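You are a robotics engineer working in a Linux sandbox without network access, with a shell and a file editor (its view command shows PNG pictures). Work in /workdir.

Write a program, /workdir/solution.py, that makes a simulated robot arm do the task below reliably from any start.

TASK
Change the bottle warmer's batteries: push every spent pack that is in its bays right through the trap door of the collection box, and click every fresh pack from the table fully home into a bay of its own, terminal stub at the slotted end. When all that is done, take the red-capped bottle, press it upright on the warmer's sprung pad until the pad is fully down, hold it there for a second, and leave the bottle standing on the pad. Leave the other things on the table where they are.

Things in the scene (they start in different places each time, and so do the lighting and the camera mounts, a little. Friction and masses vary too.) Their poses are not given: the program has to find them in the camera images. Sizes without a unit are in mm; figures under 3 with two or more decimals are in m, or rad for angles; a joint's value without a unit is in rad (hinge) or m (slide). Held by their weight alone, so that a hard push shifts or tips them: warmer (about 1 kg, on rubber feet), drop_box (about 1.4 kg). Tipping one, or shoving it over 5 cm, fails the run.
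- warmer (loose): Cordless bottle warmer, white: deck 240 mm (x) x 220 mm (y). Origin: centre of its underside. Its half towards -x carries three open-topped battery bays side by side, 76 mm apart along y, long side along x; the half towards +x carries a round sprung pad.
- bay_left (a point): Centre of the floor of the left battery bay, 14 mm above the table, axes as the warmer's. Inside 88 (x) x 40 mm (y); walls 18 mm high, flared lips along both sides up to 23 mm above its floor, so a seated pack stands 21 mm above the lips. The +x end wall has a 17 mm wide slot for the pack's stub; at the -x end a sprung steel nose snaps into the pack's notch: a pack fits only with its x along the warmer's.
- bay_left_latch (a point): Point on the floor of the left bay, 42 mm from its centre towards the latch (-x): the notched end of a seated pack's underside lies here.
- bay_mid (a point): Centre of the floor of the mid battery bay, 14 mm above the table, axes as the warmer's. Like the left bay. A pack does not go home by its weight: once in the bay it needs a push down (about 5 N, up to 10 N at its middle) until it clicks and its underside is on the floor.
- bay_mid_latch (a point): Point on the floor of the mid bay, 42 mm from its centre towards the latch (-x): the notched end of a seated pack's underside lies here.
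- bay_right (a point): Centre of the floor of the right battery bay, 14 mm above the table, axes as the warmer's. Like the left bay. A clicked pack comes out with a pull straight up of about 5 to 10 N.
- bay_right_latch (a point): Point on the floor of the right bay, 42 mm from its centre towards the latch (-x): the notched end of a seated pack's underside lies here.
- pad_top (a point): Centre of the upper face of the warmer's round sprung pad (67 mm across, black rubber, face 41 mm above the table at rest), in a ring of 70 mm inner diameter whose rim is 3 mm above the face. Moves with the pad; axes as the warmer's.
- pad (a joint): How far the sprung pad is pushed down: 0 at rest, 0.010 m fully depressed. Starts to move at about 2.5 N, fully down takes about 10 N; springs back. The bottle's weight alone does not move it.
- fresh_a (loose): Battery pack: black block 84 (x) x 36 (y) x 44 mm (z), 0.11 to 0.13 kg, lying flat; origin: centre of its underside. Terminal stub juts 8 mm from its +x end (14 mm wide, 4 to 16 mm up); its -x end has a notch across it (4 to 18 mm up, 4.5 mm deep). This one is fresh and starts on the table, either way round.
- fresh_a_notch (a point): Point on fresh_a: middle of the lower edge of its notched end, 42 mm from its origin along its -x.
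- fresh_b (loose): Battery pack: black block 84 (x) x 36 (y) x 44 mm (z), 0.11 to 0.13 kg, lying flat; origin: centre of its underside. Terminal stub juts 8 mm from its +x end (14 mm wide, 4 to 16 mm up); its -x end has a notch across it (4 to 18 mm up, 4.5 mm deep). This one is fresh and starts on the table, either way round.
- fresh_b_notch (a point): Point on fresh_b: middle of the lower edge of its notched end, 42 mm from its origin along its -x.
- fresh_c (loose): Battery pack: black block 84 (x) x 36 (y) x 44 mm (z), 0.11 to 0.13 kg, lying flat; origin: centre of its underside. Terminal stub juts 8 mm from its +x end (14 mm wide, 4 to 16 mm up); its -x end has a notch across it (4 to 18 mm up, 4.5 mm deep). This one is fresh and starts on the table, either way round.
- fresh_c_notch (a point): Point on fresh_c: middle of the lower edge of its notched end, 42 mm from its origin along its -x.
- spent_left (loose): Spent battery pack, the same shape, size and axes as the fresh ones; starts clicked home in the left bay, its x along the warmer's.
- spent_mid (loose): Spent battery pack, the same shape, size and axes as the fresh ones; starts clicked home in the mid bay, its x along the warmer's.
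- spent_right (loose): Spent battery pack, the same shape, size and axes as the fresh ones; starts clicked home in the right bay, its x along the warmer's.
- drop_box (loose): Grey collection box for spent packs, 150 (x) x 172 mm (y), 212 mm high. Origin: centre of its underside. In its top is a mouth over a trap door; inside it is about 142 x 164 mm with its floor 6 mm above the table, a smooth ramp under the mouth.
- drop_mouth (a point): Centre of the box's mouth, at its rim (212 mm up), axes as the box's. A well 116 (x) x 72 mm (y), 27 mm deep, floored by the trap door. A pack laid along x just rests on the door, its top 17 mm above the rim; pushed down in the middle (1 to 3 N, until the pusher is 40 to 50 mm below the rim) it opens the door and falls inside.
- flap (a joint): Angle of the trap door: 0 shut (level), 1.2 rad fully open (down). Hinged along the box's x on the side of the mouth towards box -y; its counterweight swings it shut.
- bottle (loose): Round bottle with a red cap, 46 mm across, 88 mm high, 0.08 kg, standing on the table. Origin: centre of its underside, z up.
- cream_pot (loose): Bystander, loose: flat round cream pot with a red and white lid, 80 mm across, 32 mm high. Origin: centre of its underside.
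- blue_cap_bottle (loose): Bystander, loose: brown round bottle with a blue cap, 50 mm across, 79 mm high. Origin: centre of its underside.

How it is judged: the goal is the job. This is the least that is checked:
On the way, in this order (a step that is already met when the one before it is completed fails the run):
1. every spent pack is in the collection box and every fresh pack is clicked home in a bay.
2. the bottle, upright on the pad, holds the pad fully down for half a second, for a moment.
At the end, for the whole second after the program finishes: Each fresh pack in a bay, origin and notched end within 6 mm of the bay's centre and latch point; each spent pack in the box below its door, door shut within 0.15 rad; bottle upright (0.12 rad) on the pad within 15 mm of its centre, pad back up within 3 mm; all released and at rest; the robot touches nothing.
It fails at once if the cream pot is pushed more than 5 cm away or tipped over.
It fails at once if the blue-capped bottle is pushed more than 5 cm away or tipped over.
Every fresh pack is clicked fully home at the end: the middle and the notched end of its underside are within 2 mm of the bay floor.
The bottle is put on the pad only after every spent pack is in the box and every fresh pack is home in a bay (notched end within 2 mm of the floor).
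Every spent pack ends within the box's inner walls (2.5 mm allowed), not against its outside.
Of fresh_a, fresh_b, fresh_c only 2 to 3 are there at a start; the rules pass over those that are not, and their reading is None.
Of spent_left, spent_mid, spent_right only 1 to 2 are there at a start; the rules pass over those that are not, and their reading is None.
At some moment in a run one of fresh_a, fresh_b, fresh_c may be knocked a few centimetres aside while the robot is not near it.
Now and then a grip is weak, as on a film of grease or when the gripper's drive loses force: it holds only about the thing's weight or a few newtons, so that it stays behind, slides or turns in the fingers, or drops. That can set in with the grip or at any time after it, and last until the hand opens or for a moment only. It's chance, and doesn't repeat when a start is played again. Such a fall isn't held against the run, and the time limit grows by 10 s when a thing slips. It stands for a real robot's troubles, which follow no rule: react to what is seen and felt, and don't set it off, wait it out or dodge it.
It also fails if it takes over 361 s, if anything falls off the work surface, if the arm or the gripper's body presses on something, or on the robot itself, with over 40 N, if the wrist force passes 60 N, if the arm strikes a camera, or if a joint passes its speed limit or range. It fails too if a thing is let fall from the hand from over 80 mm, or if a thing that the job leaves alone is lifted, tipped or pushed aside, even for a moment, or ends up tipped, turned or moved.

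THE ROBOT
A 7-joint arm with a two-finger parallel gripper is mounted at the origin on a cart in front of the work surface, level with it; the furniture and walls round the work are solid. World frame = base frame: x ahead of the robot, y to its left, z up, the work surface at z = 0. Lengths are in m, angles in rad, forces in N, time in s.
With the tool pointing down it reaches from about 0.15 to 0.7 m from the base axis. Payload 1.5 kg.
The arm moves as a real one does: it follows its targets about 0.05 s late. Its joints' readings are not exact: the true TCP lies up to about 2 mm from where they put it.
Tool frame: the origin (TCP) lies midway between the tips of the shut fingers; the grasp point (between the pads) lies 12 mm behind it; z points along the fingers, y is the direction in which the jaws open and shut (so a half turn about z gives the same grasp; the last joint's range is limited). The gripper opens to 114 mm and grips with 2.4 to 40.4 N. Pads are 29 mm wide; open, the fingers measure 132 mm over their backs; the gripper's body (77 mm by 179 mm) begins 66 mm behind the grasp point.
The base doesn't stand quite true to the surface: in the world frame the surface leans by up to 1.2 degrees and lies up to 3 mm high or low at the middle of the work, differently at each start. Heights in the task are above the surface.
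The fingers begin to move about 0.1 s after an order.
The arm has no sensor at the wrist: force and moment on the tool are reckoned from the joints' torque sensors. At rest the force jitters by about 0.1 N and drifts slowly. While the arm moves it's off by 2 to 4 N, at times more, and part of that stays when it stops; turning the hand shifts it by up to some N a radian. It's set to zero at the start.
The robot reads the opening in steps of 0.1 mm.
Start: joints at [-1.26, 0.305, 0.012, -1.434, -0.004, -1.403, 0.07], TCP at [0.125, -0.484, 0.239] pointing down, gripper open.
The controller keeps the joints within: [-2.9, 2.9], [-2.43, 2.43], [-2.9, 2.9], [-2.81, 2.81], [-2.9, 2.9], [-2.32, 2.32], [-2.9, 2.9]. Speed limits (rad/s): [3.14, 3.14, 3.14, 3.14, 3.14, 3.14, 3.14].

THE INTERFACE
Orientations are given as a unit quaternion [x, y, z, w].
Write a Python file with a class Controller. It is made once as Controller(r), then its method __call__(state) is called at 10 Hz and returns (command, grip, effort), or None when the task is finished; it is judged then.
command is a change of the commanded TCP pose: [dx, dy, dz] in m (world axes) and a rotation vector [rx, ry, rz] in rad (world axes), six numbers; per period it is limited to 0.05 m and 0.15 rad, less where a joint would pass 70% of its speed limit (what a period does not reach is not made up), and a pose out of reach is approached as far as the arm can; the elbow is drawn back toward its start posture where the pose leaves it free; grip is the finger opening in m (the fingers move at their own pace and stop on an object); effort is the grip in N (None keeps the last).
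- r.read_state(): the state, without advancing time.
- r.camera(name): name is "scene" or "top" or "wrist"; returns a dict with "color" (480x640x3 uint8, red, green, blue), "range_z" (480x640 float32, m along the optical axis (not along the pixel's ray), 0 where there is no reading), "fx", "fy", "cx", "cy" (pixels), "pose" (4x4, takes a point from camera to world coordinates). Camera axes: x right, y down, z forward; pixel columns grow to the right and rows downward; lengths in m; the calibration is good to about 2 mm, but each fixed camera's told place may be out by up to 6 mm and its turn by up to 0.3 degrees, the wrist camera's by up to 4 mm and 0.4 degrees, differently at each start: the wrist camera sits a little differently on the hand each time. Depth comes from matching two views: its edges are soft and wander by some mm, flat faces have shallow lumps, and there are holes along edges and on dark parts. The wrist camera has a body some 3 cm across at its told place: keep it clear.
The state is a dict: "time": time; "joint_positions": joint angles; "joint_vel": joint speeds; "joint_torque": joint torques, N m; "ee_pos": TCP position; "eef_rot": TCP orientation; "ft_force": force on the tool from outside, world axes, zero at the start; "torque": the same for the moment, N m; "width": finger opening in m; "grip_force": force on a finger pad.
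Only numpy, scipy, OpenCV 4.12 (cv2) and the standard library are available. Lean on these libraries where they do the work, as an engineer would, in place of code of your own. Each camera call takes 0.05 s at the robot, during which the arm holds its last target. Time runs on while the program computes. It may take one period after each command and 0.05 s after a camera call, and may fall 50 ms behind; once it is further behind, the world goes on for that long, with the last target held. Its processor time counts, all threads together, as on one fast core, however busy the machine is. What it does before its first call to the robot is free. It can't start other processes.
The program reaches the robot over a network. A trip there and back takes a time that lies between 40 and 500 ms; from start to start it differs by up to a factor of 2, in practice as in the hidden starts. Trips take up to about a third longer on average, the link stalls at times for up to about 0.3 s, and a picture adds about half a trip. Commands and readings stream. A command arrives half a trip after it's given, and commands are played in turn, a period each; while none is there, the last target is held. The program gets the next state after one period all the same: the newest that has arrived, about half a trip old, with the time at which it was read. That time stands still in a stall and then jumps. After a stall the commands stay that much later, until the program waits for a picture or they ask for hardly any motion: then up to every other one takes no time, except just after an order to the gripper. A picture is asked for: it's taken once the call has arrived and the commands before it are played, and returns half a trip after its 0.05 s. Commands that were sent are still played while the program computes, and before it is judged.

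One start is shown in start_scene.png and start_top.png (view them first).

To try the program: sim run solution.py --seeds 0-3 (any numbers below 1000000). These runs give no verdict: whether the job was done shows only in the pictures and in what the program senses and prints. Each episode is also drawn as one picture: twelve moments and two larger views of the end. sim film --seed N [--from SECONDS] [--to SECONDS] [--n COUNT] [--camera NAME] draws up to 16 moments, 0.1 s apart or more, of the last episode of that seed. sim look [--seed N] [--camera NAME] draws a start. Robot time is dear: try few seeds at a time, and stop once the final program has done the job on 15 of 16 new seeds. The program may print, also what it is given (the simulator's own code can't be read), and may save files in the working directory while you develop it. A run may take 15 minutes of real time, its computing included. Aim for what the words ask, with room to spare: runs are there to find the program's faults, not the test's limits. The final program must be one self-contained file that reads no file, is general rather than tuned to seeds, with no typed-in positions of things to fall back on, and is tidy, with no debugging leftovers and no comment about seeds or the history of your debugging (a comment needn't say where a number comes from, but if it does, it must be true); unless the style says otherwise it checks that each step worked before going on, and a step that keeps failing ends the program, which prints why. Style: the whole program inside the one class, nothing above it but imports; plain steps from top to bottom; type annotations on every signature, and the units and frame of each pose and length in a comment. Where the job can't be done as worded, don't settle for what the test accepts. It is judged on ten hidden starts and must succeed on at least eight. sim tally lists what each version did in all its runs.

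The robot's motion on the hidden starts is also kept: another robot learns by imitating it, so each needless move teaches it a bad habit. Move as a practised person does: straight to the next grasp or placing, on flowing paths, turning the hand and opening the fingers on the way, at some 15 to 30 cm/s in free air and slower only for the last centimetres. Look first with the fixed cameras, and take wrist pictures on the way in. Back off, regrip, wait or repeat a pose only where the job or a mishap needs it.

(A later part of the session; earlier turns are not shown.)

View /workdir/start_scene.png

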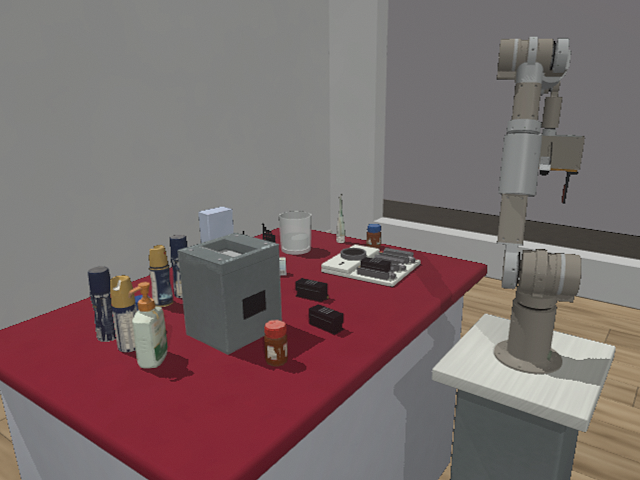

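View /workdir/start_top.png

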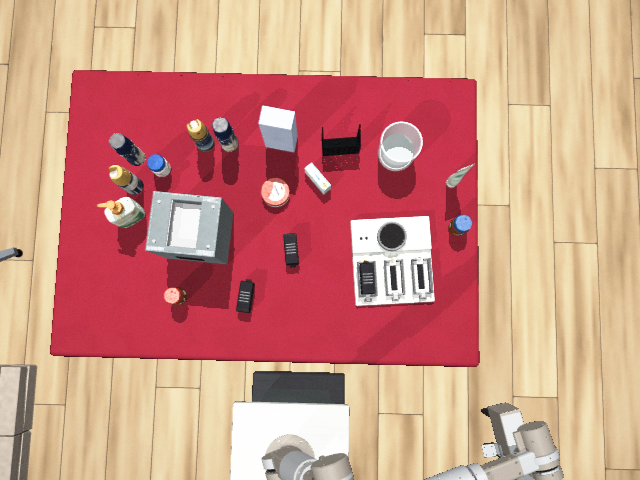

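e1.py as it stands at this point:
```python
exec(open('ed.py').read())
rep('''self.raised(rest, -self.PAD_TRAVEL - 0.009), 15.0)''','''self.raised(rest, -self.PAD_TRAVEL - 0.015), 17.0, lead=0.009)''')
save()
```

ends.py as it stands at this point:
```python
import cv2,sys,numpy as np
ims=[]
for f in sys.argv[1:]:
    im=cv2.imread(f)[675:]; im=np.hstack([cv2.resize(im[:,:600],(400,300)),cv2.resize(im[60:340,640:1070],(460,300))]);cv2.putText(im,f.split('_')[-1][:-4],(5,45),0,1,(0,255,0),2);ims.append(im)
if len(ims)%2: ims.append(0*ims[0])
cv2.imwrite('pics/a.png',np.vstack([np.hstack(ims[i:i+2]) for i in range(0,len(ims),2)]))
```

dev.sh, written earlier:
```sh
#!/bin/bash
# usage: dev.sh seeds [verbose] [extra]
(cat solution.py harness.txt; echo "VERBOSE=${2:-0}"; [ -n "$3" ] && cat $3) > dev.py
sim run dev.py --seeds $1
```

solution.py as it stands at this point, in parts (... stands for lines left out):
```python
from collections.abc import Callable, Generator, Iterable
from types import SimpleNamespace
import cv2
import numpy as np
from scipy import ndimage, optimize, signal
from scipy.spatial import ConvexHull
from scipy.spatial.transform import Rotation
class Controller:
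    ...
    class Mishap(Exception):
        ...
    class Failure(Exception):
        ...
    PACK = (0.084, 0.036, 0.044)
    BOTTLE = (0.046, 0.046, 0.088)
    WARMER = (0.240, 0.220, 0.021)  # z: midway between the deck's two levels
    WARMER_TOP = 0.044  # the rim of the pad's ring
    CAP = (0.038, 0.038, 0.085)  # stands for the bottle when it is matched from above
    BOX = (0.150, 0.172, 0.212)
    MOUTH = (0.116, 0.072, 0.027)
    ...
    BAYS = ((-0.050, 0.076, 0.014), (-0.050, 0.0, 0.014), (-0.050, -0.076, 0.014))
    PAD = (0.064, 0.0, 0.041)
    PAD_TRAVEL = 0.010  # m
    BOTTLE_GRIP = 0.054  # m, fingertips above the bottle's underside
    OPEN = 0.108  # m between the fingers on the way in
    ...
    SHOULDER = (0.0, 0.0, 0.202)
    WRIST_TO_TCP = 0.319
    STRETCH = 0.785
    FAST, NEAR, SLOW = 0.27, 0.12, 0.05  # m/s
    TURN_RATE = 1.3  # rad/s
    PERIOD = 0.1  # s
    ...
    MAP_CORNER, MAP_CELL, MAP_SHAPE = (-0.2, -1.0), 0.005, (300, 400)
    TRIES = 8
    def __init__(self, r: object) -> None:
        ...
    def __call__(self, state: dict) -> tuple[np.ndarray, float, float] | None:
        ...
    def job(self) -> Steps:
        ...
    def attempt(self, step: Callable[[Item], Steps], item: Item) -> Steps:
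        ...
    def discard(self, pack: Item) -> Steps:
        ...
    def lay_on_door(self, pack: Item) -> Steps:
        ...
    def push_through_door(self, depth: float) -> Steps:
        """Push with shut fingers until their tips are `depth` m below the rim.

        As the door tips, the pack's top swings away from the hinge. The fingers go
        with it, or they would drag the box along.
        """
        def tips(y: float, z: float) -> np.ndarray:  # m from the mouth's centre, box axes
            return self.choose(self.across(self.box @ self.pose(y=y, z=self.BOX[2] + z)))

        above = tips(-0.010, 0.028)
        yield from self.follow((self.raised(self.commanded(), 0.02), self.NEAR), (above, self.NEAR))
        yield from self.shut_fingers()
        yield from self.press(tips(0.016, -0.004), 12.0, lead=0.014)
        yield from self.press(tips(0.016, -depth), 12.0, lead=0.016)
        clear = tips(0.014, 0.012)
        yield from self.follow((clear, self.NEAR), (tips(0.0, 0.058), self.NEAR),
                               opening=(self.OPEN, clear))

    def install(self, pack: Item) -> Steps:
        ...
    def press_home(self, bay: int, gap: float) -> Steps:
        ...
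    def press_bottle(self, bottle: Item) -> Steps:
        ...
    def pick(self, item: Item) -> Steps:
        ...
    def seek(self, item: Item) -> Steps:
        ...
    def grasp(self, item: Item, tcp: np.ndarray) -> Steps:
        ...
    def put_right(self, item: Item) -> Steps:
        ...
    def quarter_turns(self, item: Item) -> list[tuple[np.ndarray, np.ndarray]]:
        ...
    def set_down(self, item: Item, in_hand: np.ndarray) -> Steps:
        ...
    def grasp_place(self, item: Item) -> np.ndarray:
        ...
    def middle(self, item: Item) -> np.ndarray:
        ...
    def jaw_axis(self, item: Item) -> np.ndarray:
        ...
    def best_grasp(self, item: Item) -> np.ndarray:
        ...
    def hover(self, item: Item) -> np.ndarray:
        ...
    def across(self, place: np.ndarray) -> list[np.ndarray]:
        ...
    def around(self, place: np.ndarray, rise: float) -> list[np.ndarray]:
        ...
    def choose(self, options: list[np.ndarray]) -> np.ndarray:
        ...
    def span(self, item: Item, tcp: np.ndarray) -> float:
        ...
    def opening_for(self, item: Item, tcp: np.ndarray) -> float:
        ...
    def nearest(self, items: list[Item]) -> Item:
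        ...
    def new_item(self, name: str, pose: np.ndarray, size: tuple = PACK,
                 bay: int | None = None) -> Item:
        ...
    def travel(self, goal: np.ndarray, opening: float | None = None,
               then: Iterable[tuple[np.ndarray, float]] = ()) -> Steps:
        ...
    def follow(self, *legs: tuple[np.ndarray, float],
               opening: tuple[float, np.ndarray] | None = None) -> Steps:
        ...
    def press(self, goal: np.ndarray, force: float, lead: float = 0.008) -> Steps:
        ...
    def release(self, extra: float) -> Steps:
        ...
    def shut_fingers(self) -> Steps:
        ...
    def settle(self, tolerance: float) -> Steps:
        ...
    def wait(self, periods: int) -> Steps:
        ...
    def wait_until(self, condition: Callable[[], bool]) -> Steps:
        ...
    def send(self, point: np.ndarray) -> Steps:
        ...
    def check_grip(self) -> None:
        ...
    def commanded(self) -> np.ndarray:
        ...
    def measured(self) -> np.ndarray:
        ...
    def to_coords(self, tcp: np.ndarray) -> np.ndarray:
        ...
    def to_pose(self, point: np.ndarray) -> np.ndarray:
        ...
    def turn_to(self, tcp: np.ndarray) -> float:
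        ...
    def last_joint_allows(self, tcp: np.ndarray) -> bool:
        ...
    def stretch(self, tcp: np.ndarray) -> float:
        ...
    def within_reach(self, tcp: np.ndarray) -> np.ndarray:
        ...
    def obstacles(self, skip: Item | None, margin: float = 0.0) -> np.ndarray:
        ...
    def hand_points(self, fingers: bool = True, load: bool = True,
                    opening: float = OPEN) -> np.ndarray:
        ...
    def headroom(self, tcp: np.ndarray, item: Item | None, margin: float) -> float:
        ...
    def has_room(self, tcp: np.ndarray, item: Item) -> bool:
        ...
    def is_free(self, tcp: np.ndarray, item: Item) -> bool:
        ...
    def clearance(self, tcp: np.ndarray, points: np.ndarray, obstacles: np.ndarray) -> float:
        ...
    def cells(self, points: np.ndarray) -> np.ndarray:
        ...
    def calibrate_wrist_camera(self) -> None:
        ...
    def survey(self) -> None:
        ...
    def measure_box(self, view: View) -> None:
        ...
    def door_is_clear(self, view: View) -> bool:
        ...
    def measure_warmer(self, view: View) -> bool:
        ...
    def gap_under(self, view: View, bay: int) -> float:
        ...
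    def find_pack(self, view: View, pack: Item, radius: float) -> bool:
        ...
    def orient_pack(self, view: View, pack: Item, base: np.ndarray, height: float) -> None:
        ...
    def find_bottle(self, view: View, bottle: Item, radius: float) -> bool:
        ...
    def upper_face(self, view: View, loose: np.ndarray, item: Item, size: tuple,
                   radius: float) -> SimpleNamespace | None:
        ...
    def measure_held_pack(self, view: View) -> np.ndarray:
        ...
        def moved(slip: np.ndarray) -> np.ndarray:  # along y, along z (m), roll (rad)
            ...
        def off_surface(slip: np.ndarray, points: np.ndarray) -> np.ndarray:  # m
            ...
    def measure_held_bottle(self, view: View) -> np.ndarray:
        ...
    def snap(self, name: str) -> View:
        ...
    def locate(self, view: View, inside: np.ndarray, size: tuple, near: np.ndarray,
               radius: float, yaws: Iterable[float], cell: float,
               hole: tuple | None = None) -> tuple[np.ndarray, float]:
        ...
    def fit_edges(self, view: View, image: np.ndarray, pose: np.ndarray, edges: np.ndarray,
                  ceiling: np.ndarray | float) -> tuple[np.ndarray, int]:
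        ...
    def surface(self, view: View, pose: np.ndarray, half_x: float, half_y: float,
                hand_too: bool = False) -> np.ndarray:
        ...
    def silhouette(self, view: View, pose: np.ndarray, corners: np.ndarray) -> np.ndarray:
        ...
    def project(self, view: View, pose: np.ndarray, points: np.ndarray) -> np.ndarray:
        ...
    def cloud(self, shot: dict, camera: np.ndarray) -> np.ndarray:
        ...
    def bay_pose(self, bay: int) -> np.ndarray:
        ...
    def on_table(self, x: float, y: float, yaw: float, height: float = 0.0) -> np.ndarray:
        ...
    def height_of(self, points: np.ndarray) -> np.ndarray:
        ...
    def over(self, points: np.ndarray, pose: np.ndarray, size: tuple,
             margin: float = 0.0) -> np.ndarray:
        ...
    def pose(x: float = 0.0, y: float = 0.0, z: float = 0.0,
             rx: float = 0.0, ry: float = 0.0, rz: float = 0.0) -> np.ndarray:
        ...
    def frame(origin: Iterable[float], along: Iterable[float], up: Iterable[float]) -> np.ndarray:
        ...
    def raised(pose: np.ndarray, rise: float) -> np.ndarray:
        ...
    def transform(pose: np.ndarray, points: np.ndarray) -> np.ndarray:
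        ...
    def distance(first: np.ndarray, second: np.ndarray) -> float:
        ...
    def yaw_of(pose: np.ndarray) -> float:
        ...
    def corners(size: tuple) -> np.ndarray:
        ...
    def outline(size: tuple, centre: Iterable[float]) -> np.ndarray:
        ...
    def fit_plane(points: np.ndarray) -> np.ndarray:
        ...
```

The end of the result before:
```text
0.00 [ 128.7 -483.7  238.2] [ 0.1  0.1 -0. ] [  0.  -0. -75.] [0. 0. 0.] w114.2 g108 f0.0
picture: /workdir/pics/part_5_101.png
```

```bash
cd /workdir && mk(){ cat inj6.txt; cat <<EOF
    def push_through_door(s,depth):
        tips=lambda y,z: s.choose(s.across(s.box@s.pose(y=y,z=s.BOX[2]+z)))
        yield from s.follow((s.raised(s.commanded(),.02),s.NEAR),(tips($1,.028),s.NEAR))
        yield from s.shut_fingers()
        yield from s.press(tips($2,-.004),12.,lead=$4)
        yield from s.press(tips($3,-depth),12.,lead=$5)
        clear=tips(.014,.012)
        yield from s.follow((clear,s.NEAR),(tips(0,.058),s.NEAR),opening=(s.OPEN,clear))
EOF
}; mk -.010 .016 .016 .010 .007 > i7.txt; ./dev.sh 101 1 i7.txt | grep -e press -e box -e door | cut -c1-150; mk -.010 .008 .008 .016 .024 > i7.txt; ./dev.sh 101 1 i7.txt | grep -e press -e box -e door| cut -c1-150; sim tally | tail -3
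```

```text
    9.1 box [616.1 298.5  -4. ] [-0.4 -0.9 -2. ] 0.56
    13.1 press short 1.5 Fz [0, 0, -1, 1, 0, -1, 2, 1, 2, 1, 1] Fxy [1.6 3.4] lat [ 1.5 -3.6]
    14.8 press short 0.9 Fz [2, 0, 1, 1, 0, 1, 0, -1, 0, 0, 3, 1, 1, 3, 2, 3, 2] Fxy [1.7 3.9] lat [-0.2  0.7]
    16.1 box [616.2 298.5  -4. ] [-0.4 -0.9 -2. ] 0.75
    16.1 door True 10517 [-1.  -0.6  0.1  0.7  1.2]
    9.0 box [616.1 298.5  -4. ] [-0.4 -0.9 -2. ] 0.55
    12.6 press short 3.9 Fz [1, 0, -1, 2, 2, 3, 2] Fxy [1.2 3.9] lat [ 2.3 -5.5]
    13.1 press short 9.6 Fz [3, 3, 0, 0, 2] Fxy [1.3 5.4] lat [ 1.1 -4.4]
    14.4 box [616.2 298.5  -4. ] [-0.4 -0.9 -2. ] 0.75
    14.4 door True 10568 [-1.  -0.6  0.1  0.7  1.2]
version 20, dev.py: 1 runs, on seeds 101; peak wrist force 7 N, highest fall 55 mm, largest shift of a thing to be left alone 0 mm
version 21, dev.py: 1 runs, on seeds 101; peak wrist force 7 N, highest fall 63 mm, largest shift of a thing to be left alone 0 mm
The program as it stands hasn't run.
```

```bash
cd /workdir && cat > e1.py <<'EOF'
exec(open('ed.py').read())
rep('''        yield from self.press(tips(0.016, -0.004), 12.0, lead=0.014)
        yield from self.press(tips(0.016, -depth), 12.0, lead=0.016)
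''','''        yield from self.press(tips(0.014, -0.004), 12.0, lead=0.010)
        # Slowly where the pack slides off, so that the door does not swing away under it.
        yield from self.press(tips(0.014, -0.024), 12.0, lead=0.007)
        yield from self.press(tips(0.014, -depth), 12.0, lead=0.014)
''')
rep("clear = tips(0.014, 0.012)","clear = tips(0.012, 0.012)")
save()
EOF
python3 e1.py; cat > inj6.txt <<'EOF'
Logged=Controller
class Controller(Logged):
    def job(s):
        s.target=s.to_coords(s.measured()); s.calibrate_wrist_camera(); s.survey()
        while s.spent: yield from s.attempt(s.discard,s.nearest(s.spent))
EOF
./dev.sh 101 1 inj6.txt | grep -e press -e box -e door -e ran| cut -c1-150; sim tally | tail -2
```

```text
seed 101: ran (32.41 s, 0.55 s of it while the program computed)
    9.0 box [616.1 298.5  -4. ] [-0.4 -0.9 -2. ] 0.55
    12.8 press short 5.4 Fz [1, 1, 0, -1, 0, 1, 3, 0, 3, 3] Fxy [1.4 3.7] lat [ 1.9 -3.4]
    13.6 press short 2.7 Fz [3, -1, 1, -1, 1, -1, 0, 1] Fxy [1.7 4.4] lat [ 0.1 -0.5]
    14.1 press short 3.9 Fz [1, 1, 2, 1, 2] Fxy [2.  1.5] lat [0.5 0.3]
    15.4 box [616.2 298.5  -4. ] [-0.4 -0.9 -2. ] 0.75
    15.4 door True 10586 [-1.  -0.6  0.1  0.7  1.2]
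    24.4 box [616.2 298.5  -3.9] [-0.4 -0.9 -2. ] 0.58
    28.3 press short 1.3 Fz [0, 1, 0, 0, 0, 0, 4, 1, 3, 3, 2] Fxy [1.1 3.4] lat [ 0.7 -4.4]
    29.1 press short 1.2 Fz [1, 0, 0, -1, -1, 1, 0, 0] Fxy [1.9 1.7] lat [ 0.6 -4.1]
    29.6 press short 4.8 Fz [1, 1, 1, 1, 2] Fxy [2.1 2.3] lat [-0.6 -0.1]
    30.9 box [616.2 298.5  -4. ] [-0.4 -0.9 -2. ] 0.75
    30.9 door True 10585 [-1.  -0.6  0.   0.7  1.1]
version 22, dev.py: 1 runs, on seeds 101; peak wrist force 7 N, highest fall 70 mm, largest shift of a thing to be left alone 0 mm
The program as it stands hasn't run.
```

```bash
cd /workdir && cat > e1.py <<'EOF'
exec(open('ed.py').read())
rep('''        # Slowly where the pack slides off, so that the door does not swing away under it.
''','''        # Gently over the stretch where the pack slides off the door.
''')
save()
EOF
python3 e1.py; sim run solution.py --seeds 104-107 | grep -v drawn; sim tally | tail -1; python3 ends.py $(ls -t pics/film_* | head -4 | sort)
```

View /workdir/pics/a.png

```text
seed 104: ran (51.46 s, 1.0 s of it while the program computed)
  peaks (forces smoothed over 0.04 s; joint_speed as a share of its limit): {'wrist_N': 24.75, 'joint_speed': 0.3}
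  printed:
    Done.
seed 105: ran (51.27 s, 0.84 s of it while the program computed)
  peaks (forces smoothed over 0.04 s; joint_speed as a share of its limit): {'wrist_N': 25.61, 'joint_speed': 0.29}
  printed:
    Done.
seed 106: ran (66.02 s, 1.1 s of it while the program computed)
  peaks (forces smoothed over 0.04 s; joint_speed as a share of its limit): {'wrist_N': 25.34, 'joint_speed': 0.41}
  printed:
    Done.
seed 107: ran (80.88 s, 1.14 s of it while the program computed)
  peaks (forces smoothed over 0.04 s; joint_speed as a share of its limit): {'wrist_N': 25.16, 'joint_speed': 0.48}
  printed:
    43.4 s, fresh pack: it has slipped from the fingers.
    Done.
4 run
version 23, solution.py as it stands: 4 runs, on seeds 104-107; peak wrist force 26 N, highest fall 63 mm, largest shift of a thing to be left alone 0 mm
```

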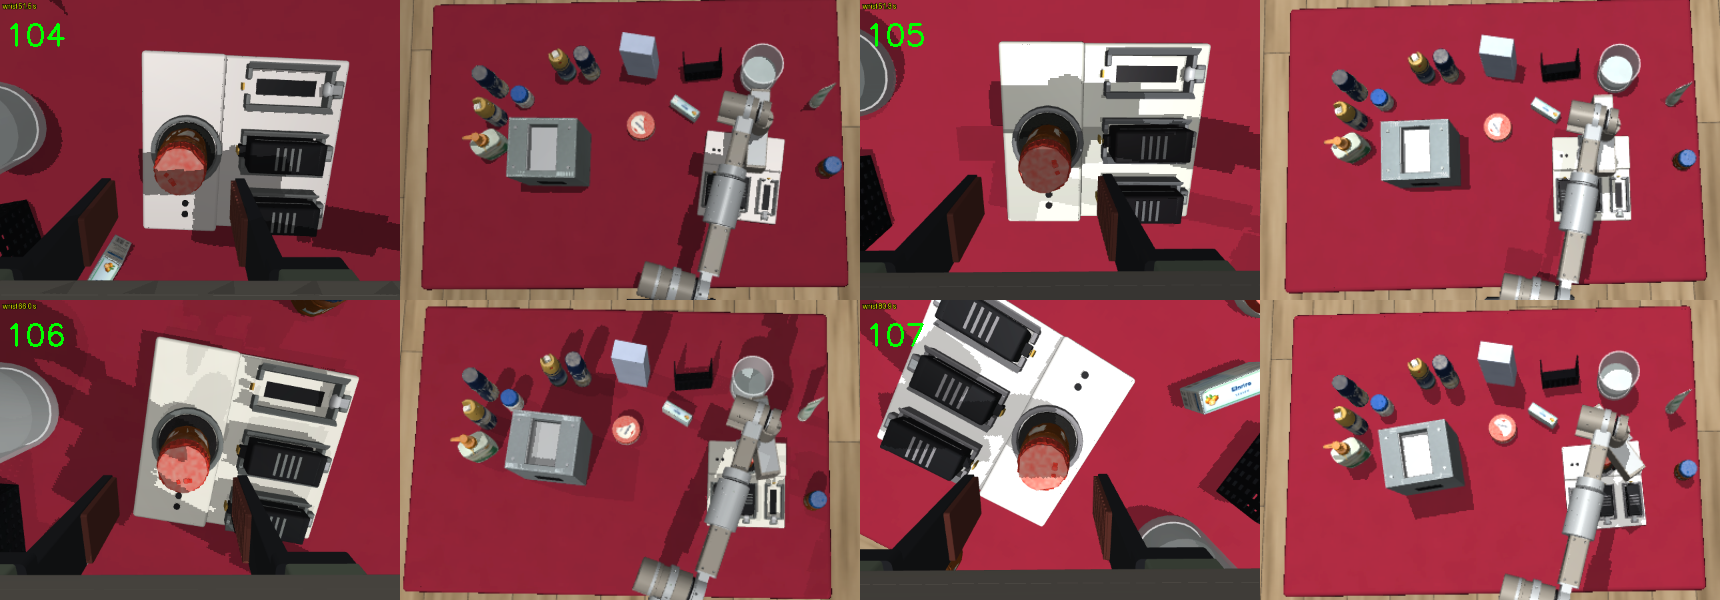

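```bash
cd /workdir && sim run solution.py --seeds 108-111 | grep -v drawn; sim tally | tail -1; python3 ends.py $(ls -t pics/film_* | head -4 | sort)
```

View /workdir/pics/a.png

```text
seed 108: ran (53.58 s, 0.75 s of it while the program computed)
  peaks (forces smoothed over 0.04 s; joint_speed as a share of its limit): {'wrist_N': 25.57, 'joint_speed': 0.44}
  printed:
    Done.
seed 109: ran (68.43 s, 1.27 s of it while the program computed)
  peaks (forces smoothed over 0.04 s; joint_speed as a share of its limit): {'wrist_N': 26.86, 'joint_speed': 0.51}
  printed:
    21.2 s, fresh pack: it has slipped from the fingers.
    Done.
seed 110: ran (53.37 s, 1.07 s of it while the program computed)
  peaks (forces smoothed over 0.04 s; joint_speed as a share of its limit): {'wrist_N': 25.93, 'joint_speed': 0.42}
  printed:
    Done.
seed 111: ran (57.92 s, 1.11 s of it while the program computed)
  peaks (forces smoothed over 0.04 s; joint_speed as a share of its limit): {'wrist_N': 25.99, 'joint_speed': 0.5}
  printed:
    21.0 s, fresh pack: it has slipped from the fingers.
    Done.
4 run
version 23, solution.py as it stands: 8 runs, on seeds 104-111; peak wrist force 27 N, highest fall 65 mm, largest shift of a thing to be left alone 0 mm
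```

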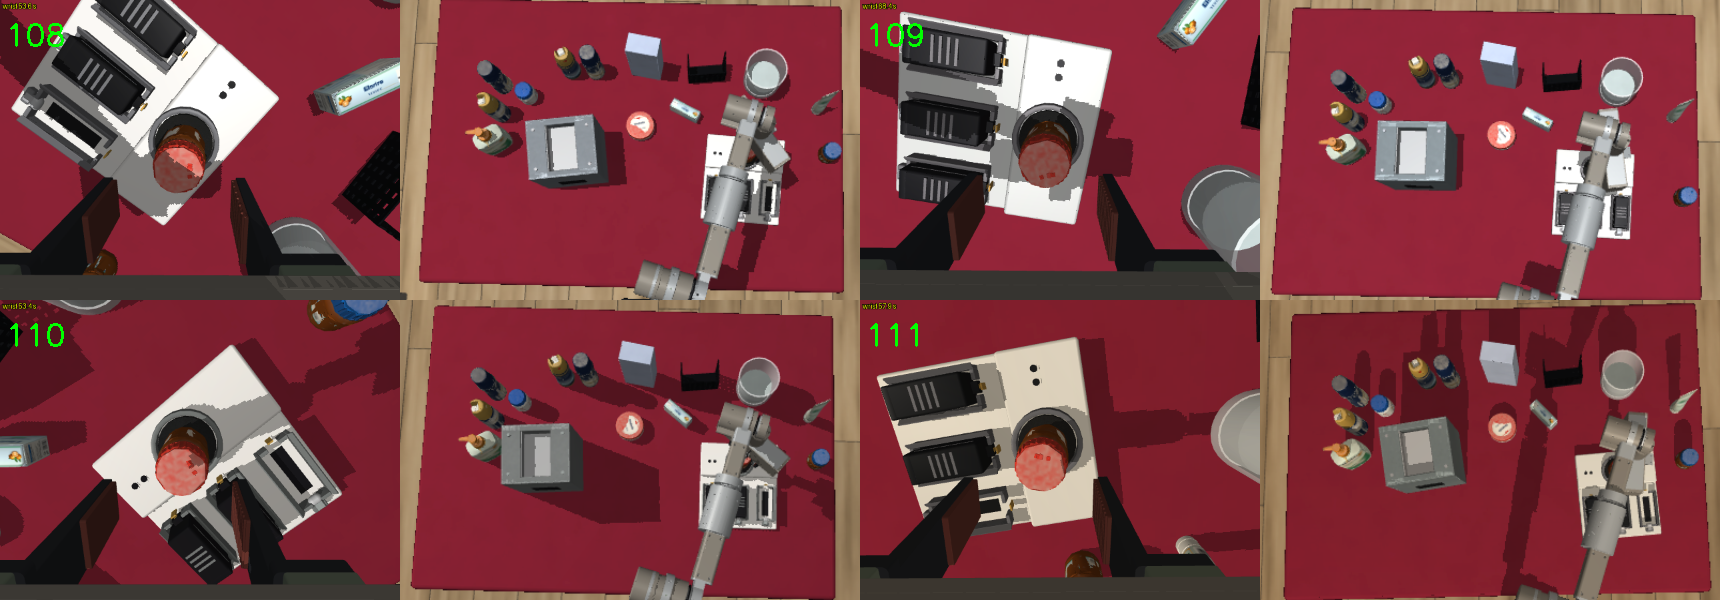

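```bash
cd /workdir && cp $(ls -t pics/film_*_110.png | head -1) pics/b.png; sim run solution.py --seeds 112-115 | grep -v drawn; sim tally | tail -1; python3 ends.py $(ls -t pics/film_* | head -4 | sort)
```

View /workdir/pics/b.png

View /workdir/pics/a.png

```text
seed 112: ran (62.38 s, 1.03 s of it while the program computed)
  peaks (forces smoothed over 0.04 s; joint_speed as a share of its limit): {'wrist_N': 33.19, 'joint_speed': 0.5}
  printed:
    Done.
seed 113: ran (63.06 s, 1.06 s of it while the program computed)
  peaks (forces smoothed over 0.04 s; joint_speed as a share of its limit): {'wrist_N': 25.37, 'joint_speed': 0.48}
  printed:
    Done.
seed 114: ran (53.25 s, 1.07 s of it while the program computed)
  peaks (forces smoothed over 0.04 s; joint_speed as a share of its limit): {'wrist_N': 25.1, 'joint_speed': 0.54}
  printed:
    Done.
seed 115: ran (65.32 s, 1.12 s of it while the program computed)
  peaks (forces smoothed over 0.04 s; joint_speed as a share of its limit): {'wrist_N': 25.05, 'joint_speed': 0.47}
  printed:
    Done.
4 run
version 23, solution.py as it stands: 12 runs, on seeds 104-115; peak wrist force 33 N, highest fall 73 mm, largest shift of a thing to be left alone 0 mm
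```

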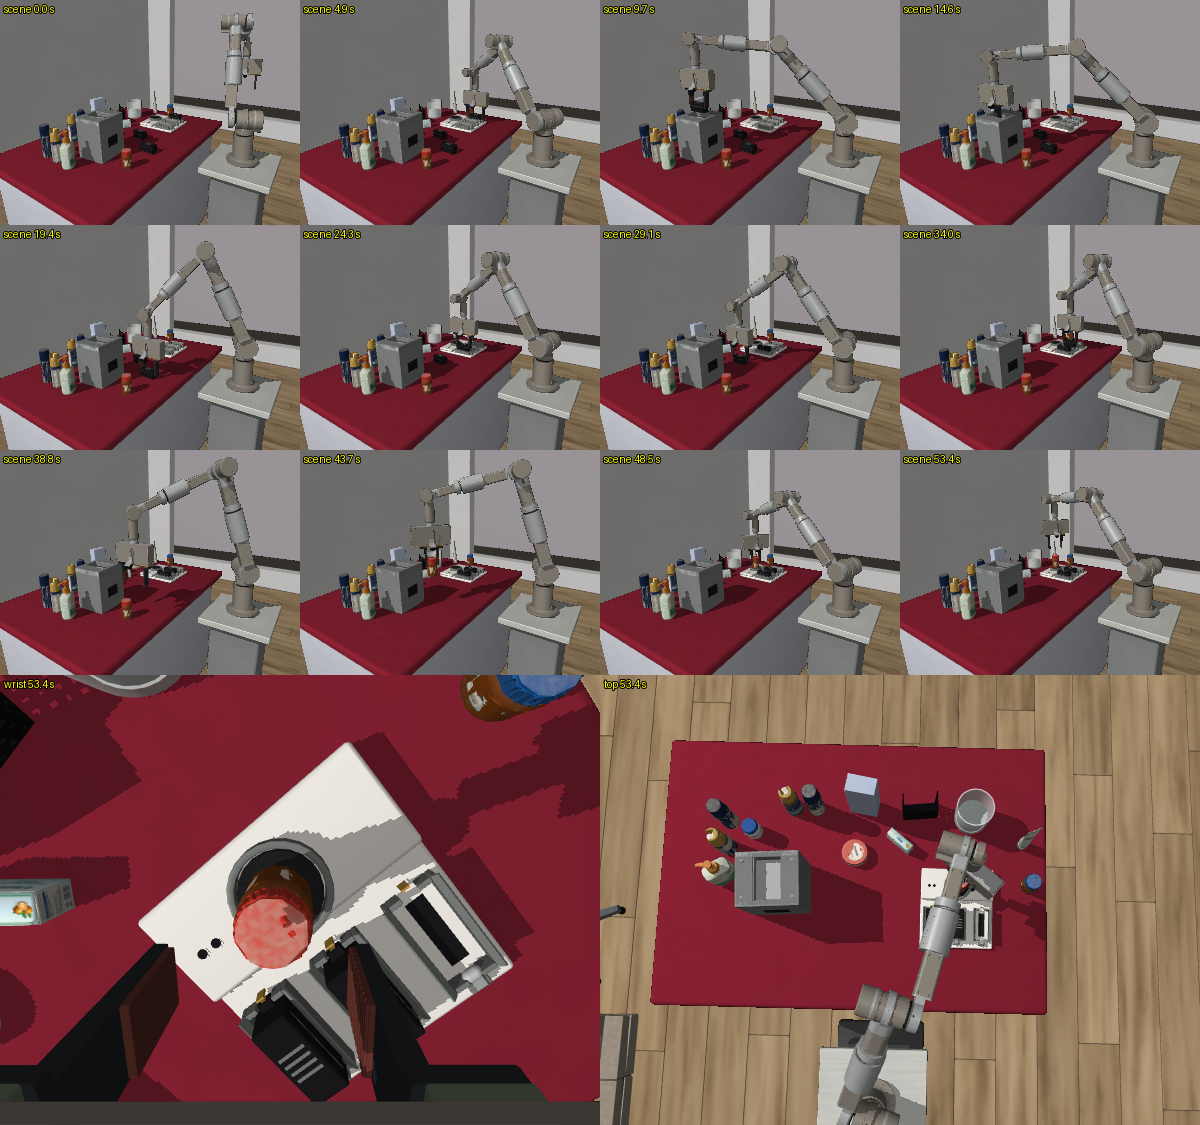

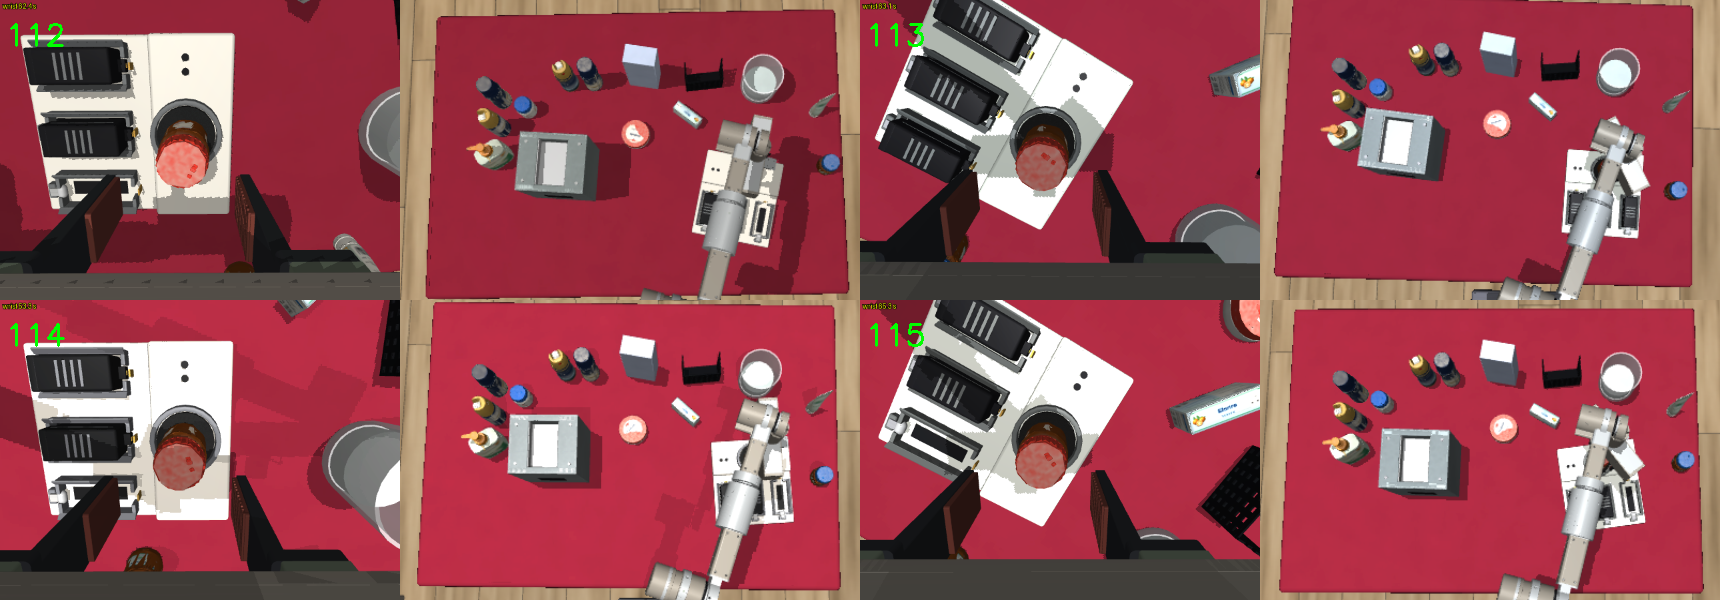

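```bash
cd /workdir && sim run solution.py --seeds 116-119 | grep -v drawn; sim tally | tail -1; python3 ends.py $(ls -t pics/film_* | head -4 | sort); python3 - <<'EOF'
import subprocess,cv2,numpy as np,re
ims=[]
for s in range(104,120):
    o=subprocess.run(['sim','look','--seed',str(s),'--camera','top'],capture_output=True,text=True).stdout
    im=cv2.imread(re.findall(r'/\S+\.png',o)[0]); im=cv2.resize(im,(640,480))[170:350,200:490]; im=cv2.resize(im,(435,270)); cv2.putText(im,str(s),(5,260),0,1,(0,255,0),2); ims.append(im)
cv2.imwrite('pics/b.png',np.vstack([np.hstack(ims[i:i+4]) for i in range(0,16,4)]))
EOF
```

View /workdir/pics/a.png

View /workdir/pics/b.png

```text
seed 116: ran (70.55 s, 1.36 s of it while the program computed)
  peaks (forces smoothed over 0.04 s; joint_speed as a share of its limit): {'wrist_N': 27.44, 'joint_speed': 0.46}
  printed:
    43.9 s, fresh pack: it has slipped from the fingers.
    Done.
seed 117: ran (64.57 s, 1.22 s of it while the program computed)
  peaks (forces smoothed over 0.04 s; joint_speed as a share of its limit): {'wrist_N': 25.09, 'joint_speed': 0.39}
  printed:
    Done.
seed 118: ran (67.61 s, 1.29 s of it while the program computed)
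  peaks (forces smoothed over 0.04 s; joint_speed as a share of its limit): {'wrist_N': 25.9, 'joint_speed': 0.47}
  printed:
    30.1 s, fresh pack: it has slipped from the fingers.
    Done.
seed 119: ran (75.26 s, 1.11 s of it while the program computed)
  peaks (forces smoothed over 0.04 s; joint_speed as a share of its limit): {'wrist_N': 26.73, 'joint_speed': 0.49}
  printed:
    Done.
4 run
version 23, solution.py as it stands: 16 runs, on seeds 104-119; peak wrist force 33 N, highest fall 73 mm, largest shift of a thing to be left alone 0 mm
```

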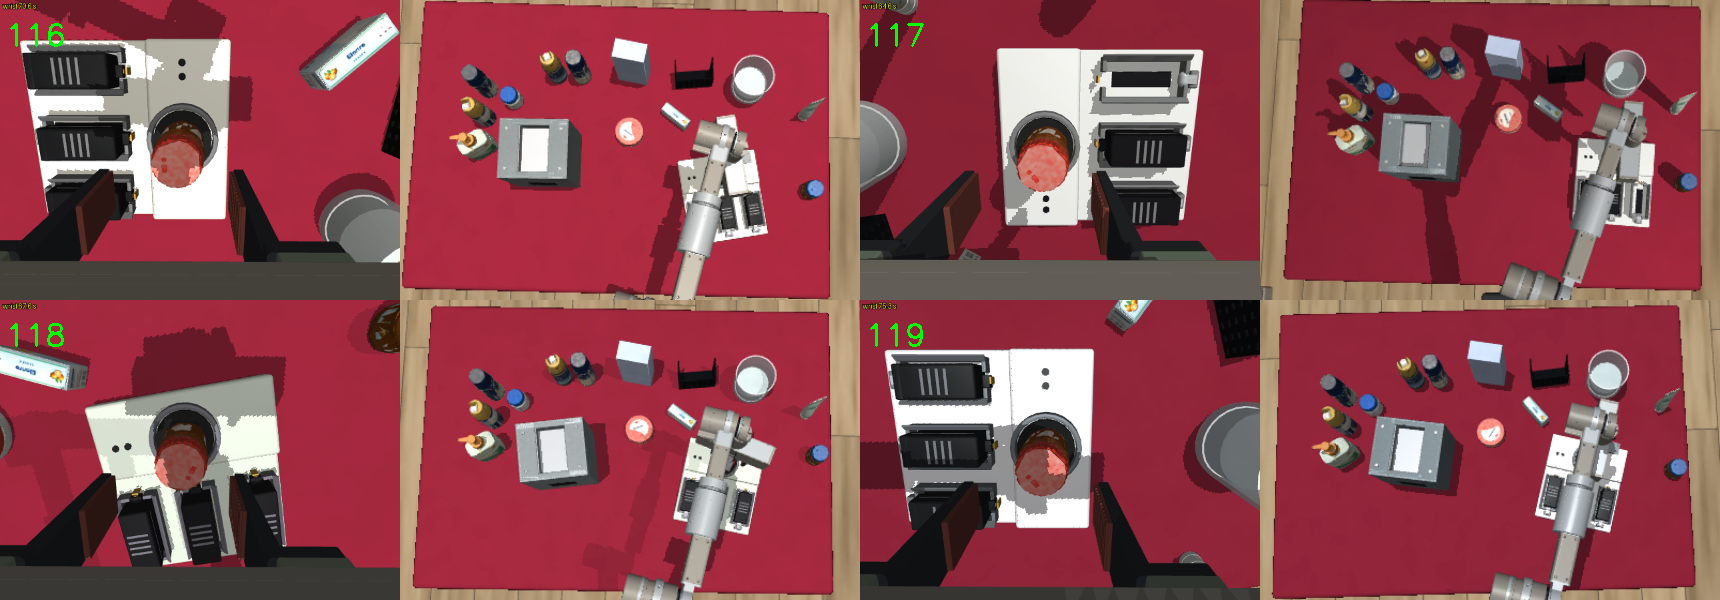

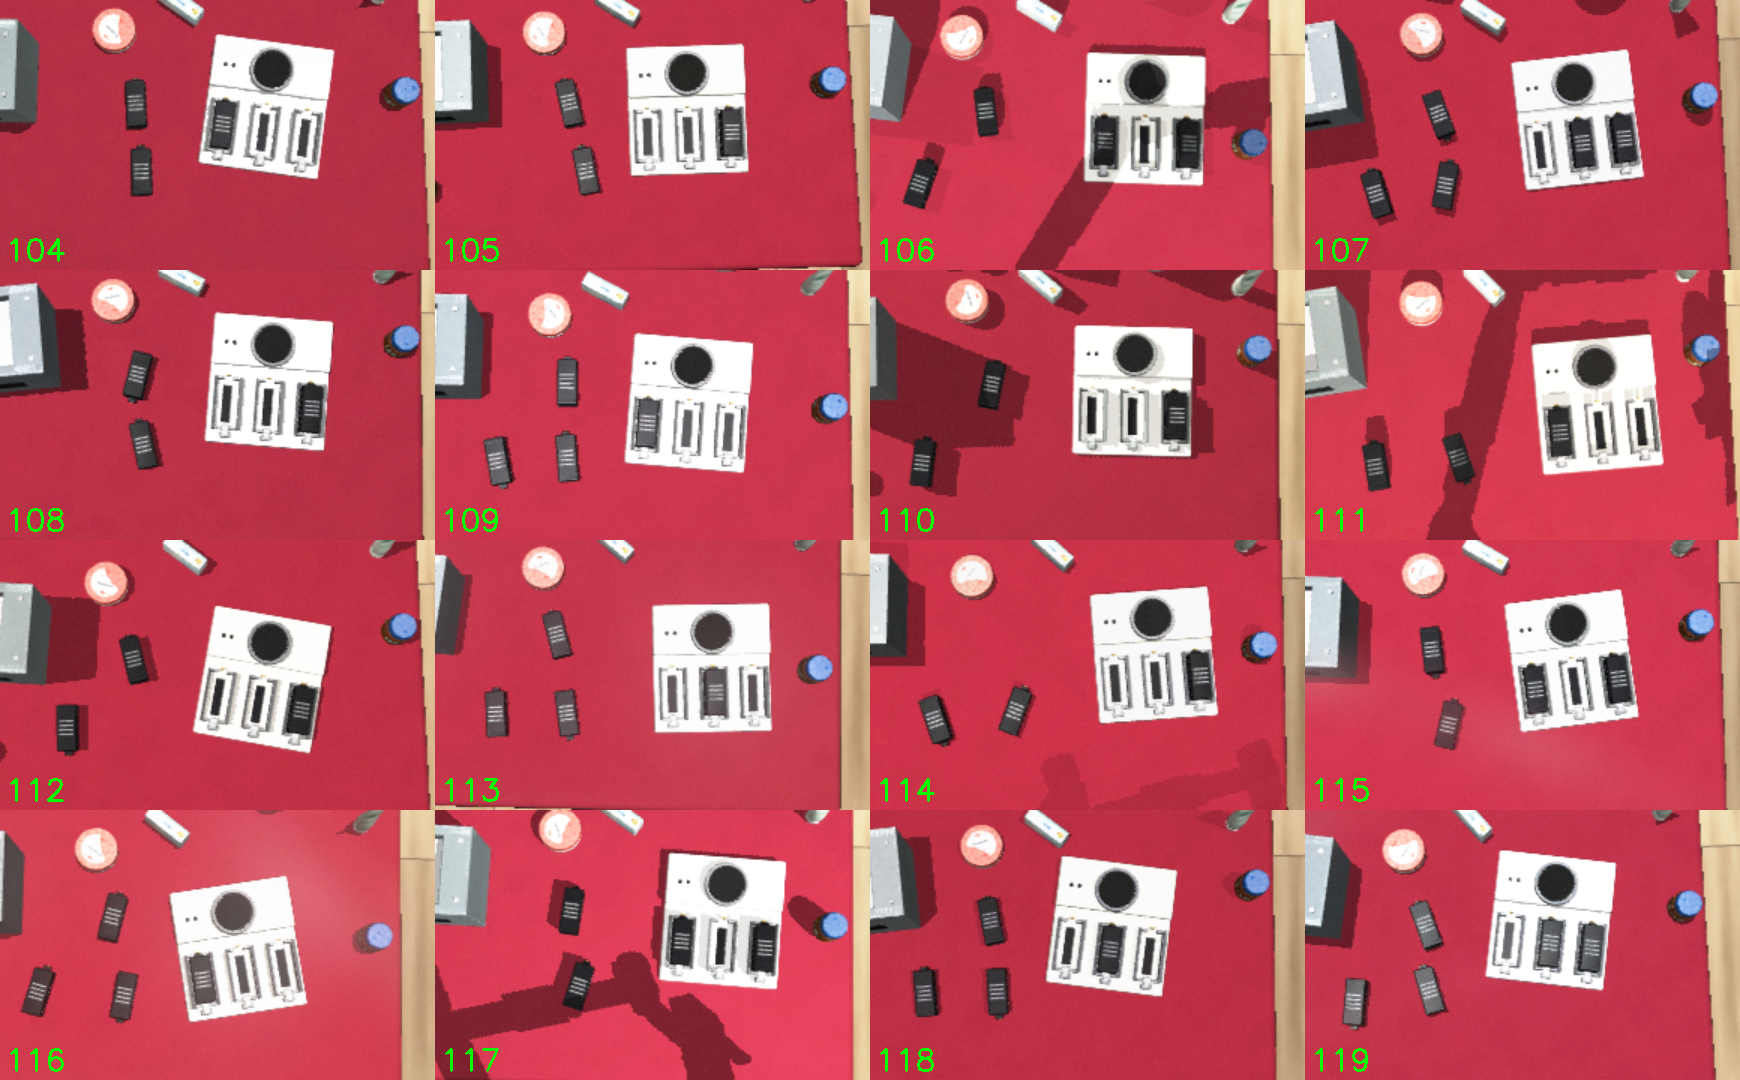

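```bash
cd /workdir && grep -n -i -e 'print(' -e seed -e 'open(' -e 'self\.sc\b' -e todo solution.py; awk 'length>100' solution.py | wc -l; head -12 solution.py; sim tally | tail -1
```

```text
71:            print("Done.")
73:            print(f"Giving up: {why}.")
97:                print(f"{self.state['time']:.1f} s, {item.name}: {mishap}.")
198:            print(f"{self.state['time']:.1f} s, {pack.name}: not home yet, pressing on it.")
0
from collections.abc import Callable, Generator, Iterable
from types import SimpleNamespace

import cv2
import numpy as np
from scipy import ndimage, optimize, signal
from scipy.spatial import ConvexHull
from scipy.spatial.transform import Rotation


class Controller:
    """Changes the bottle warmer's batteries, then presses the bottle on its pad.
version 23, solution.py as it stands: 16 runs, on seeds 104-119; peak wrist force 33 N, highest fall 73 mm, largest shift of a thing to be left alone 0 mm
```

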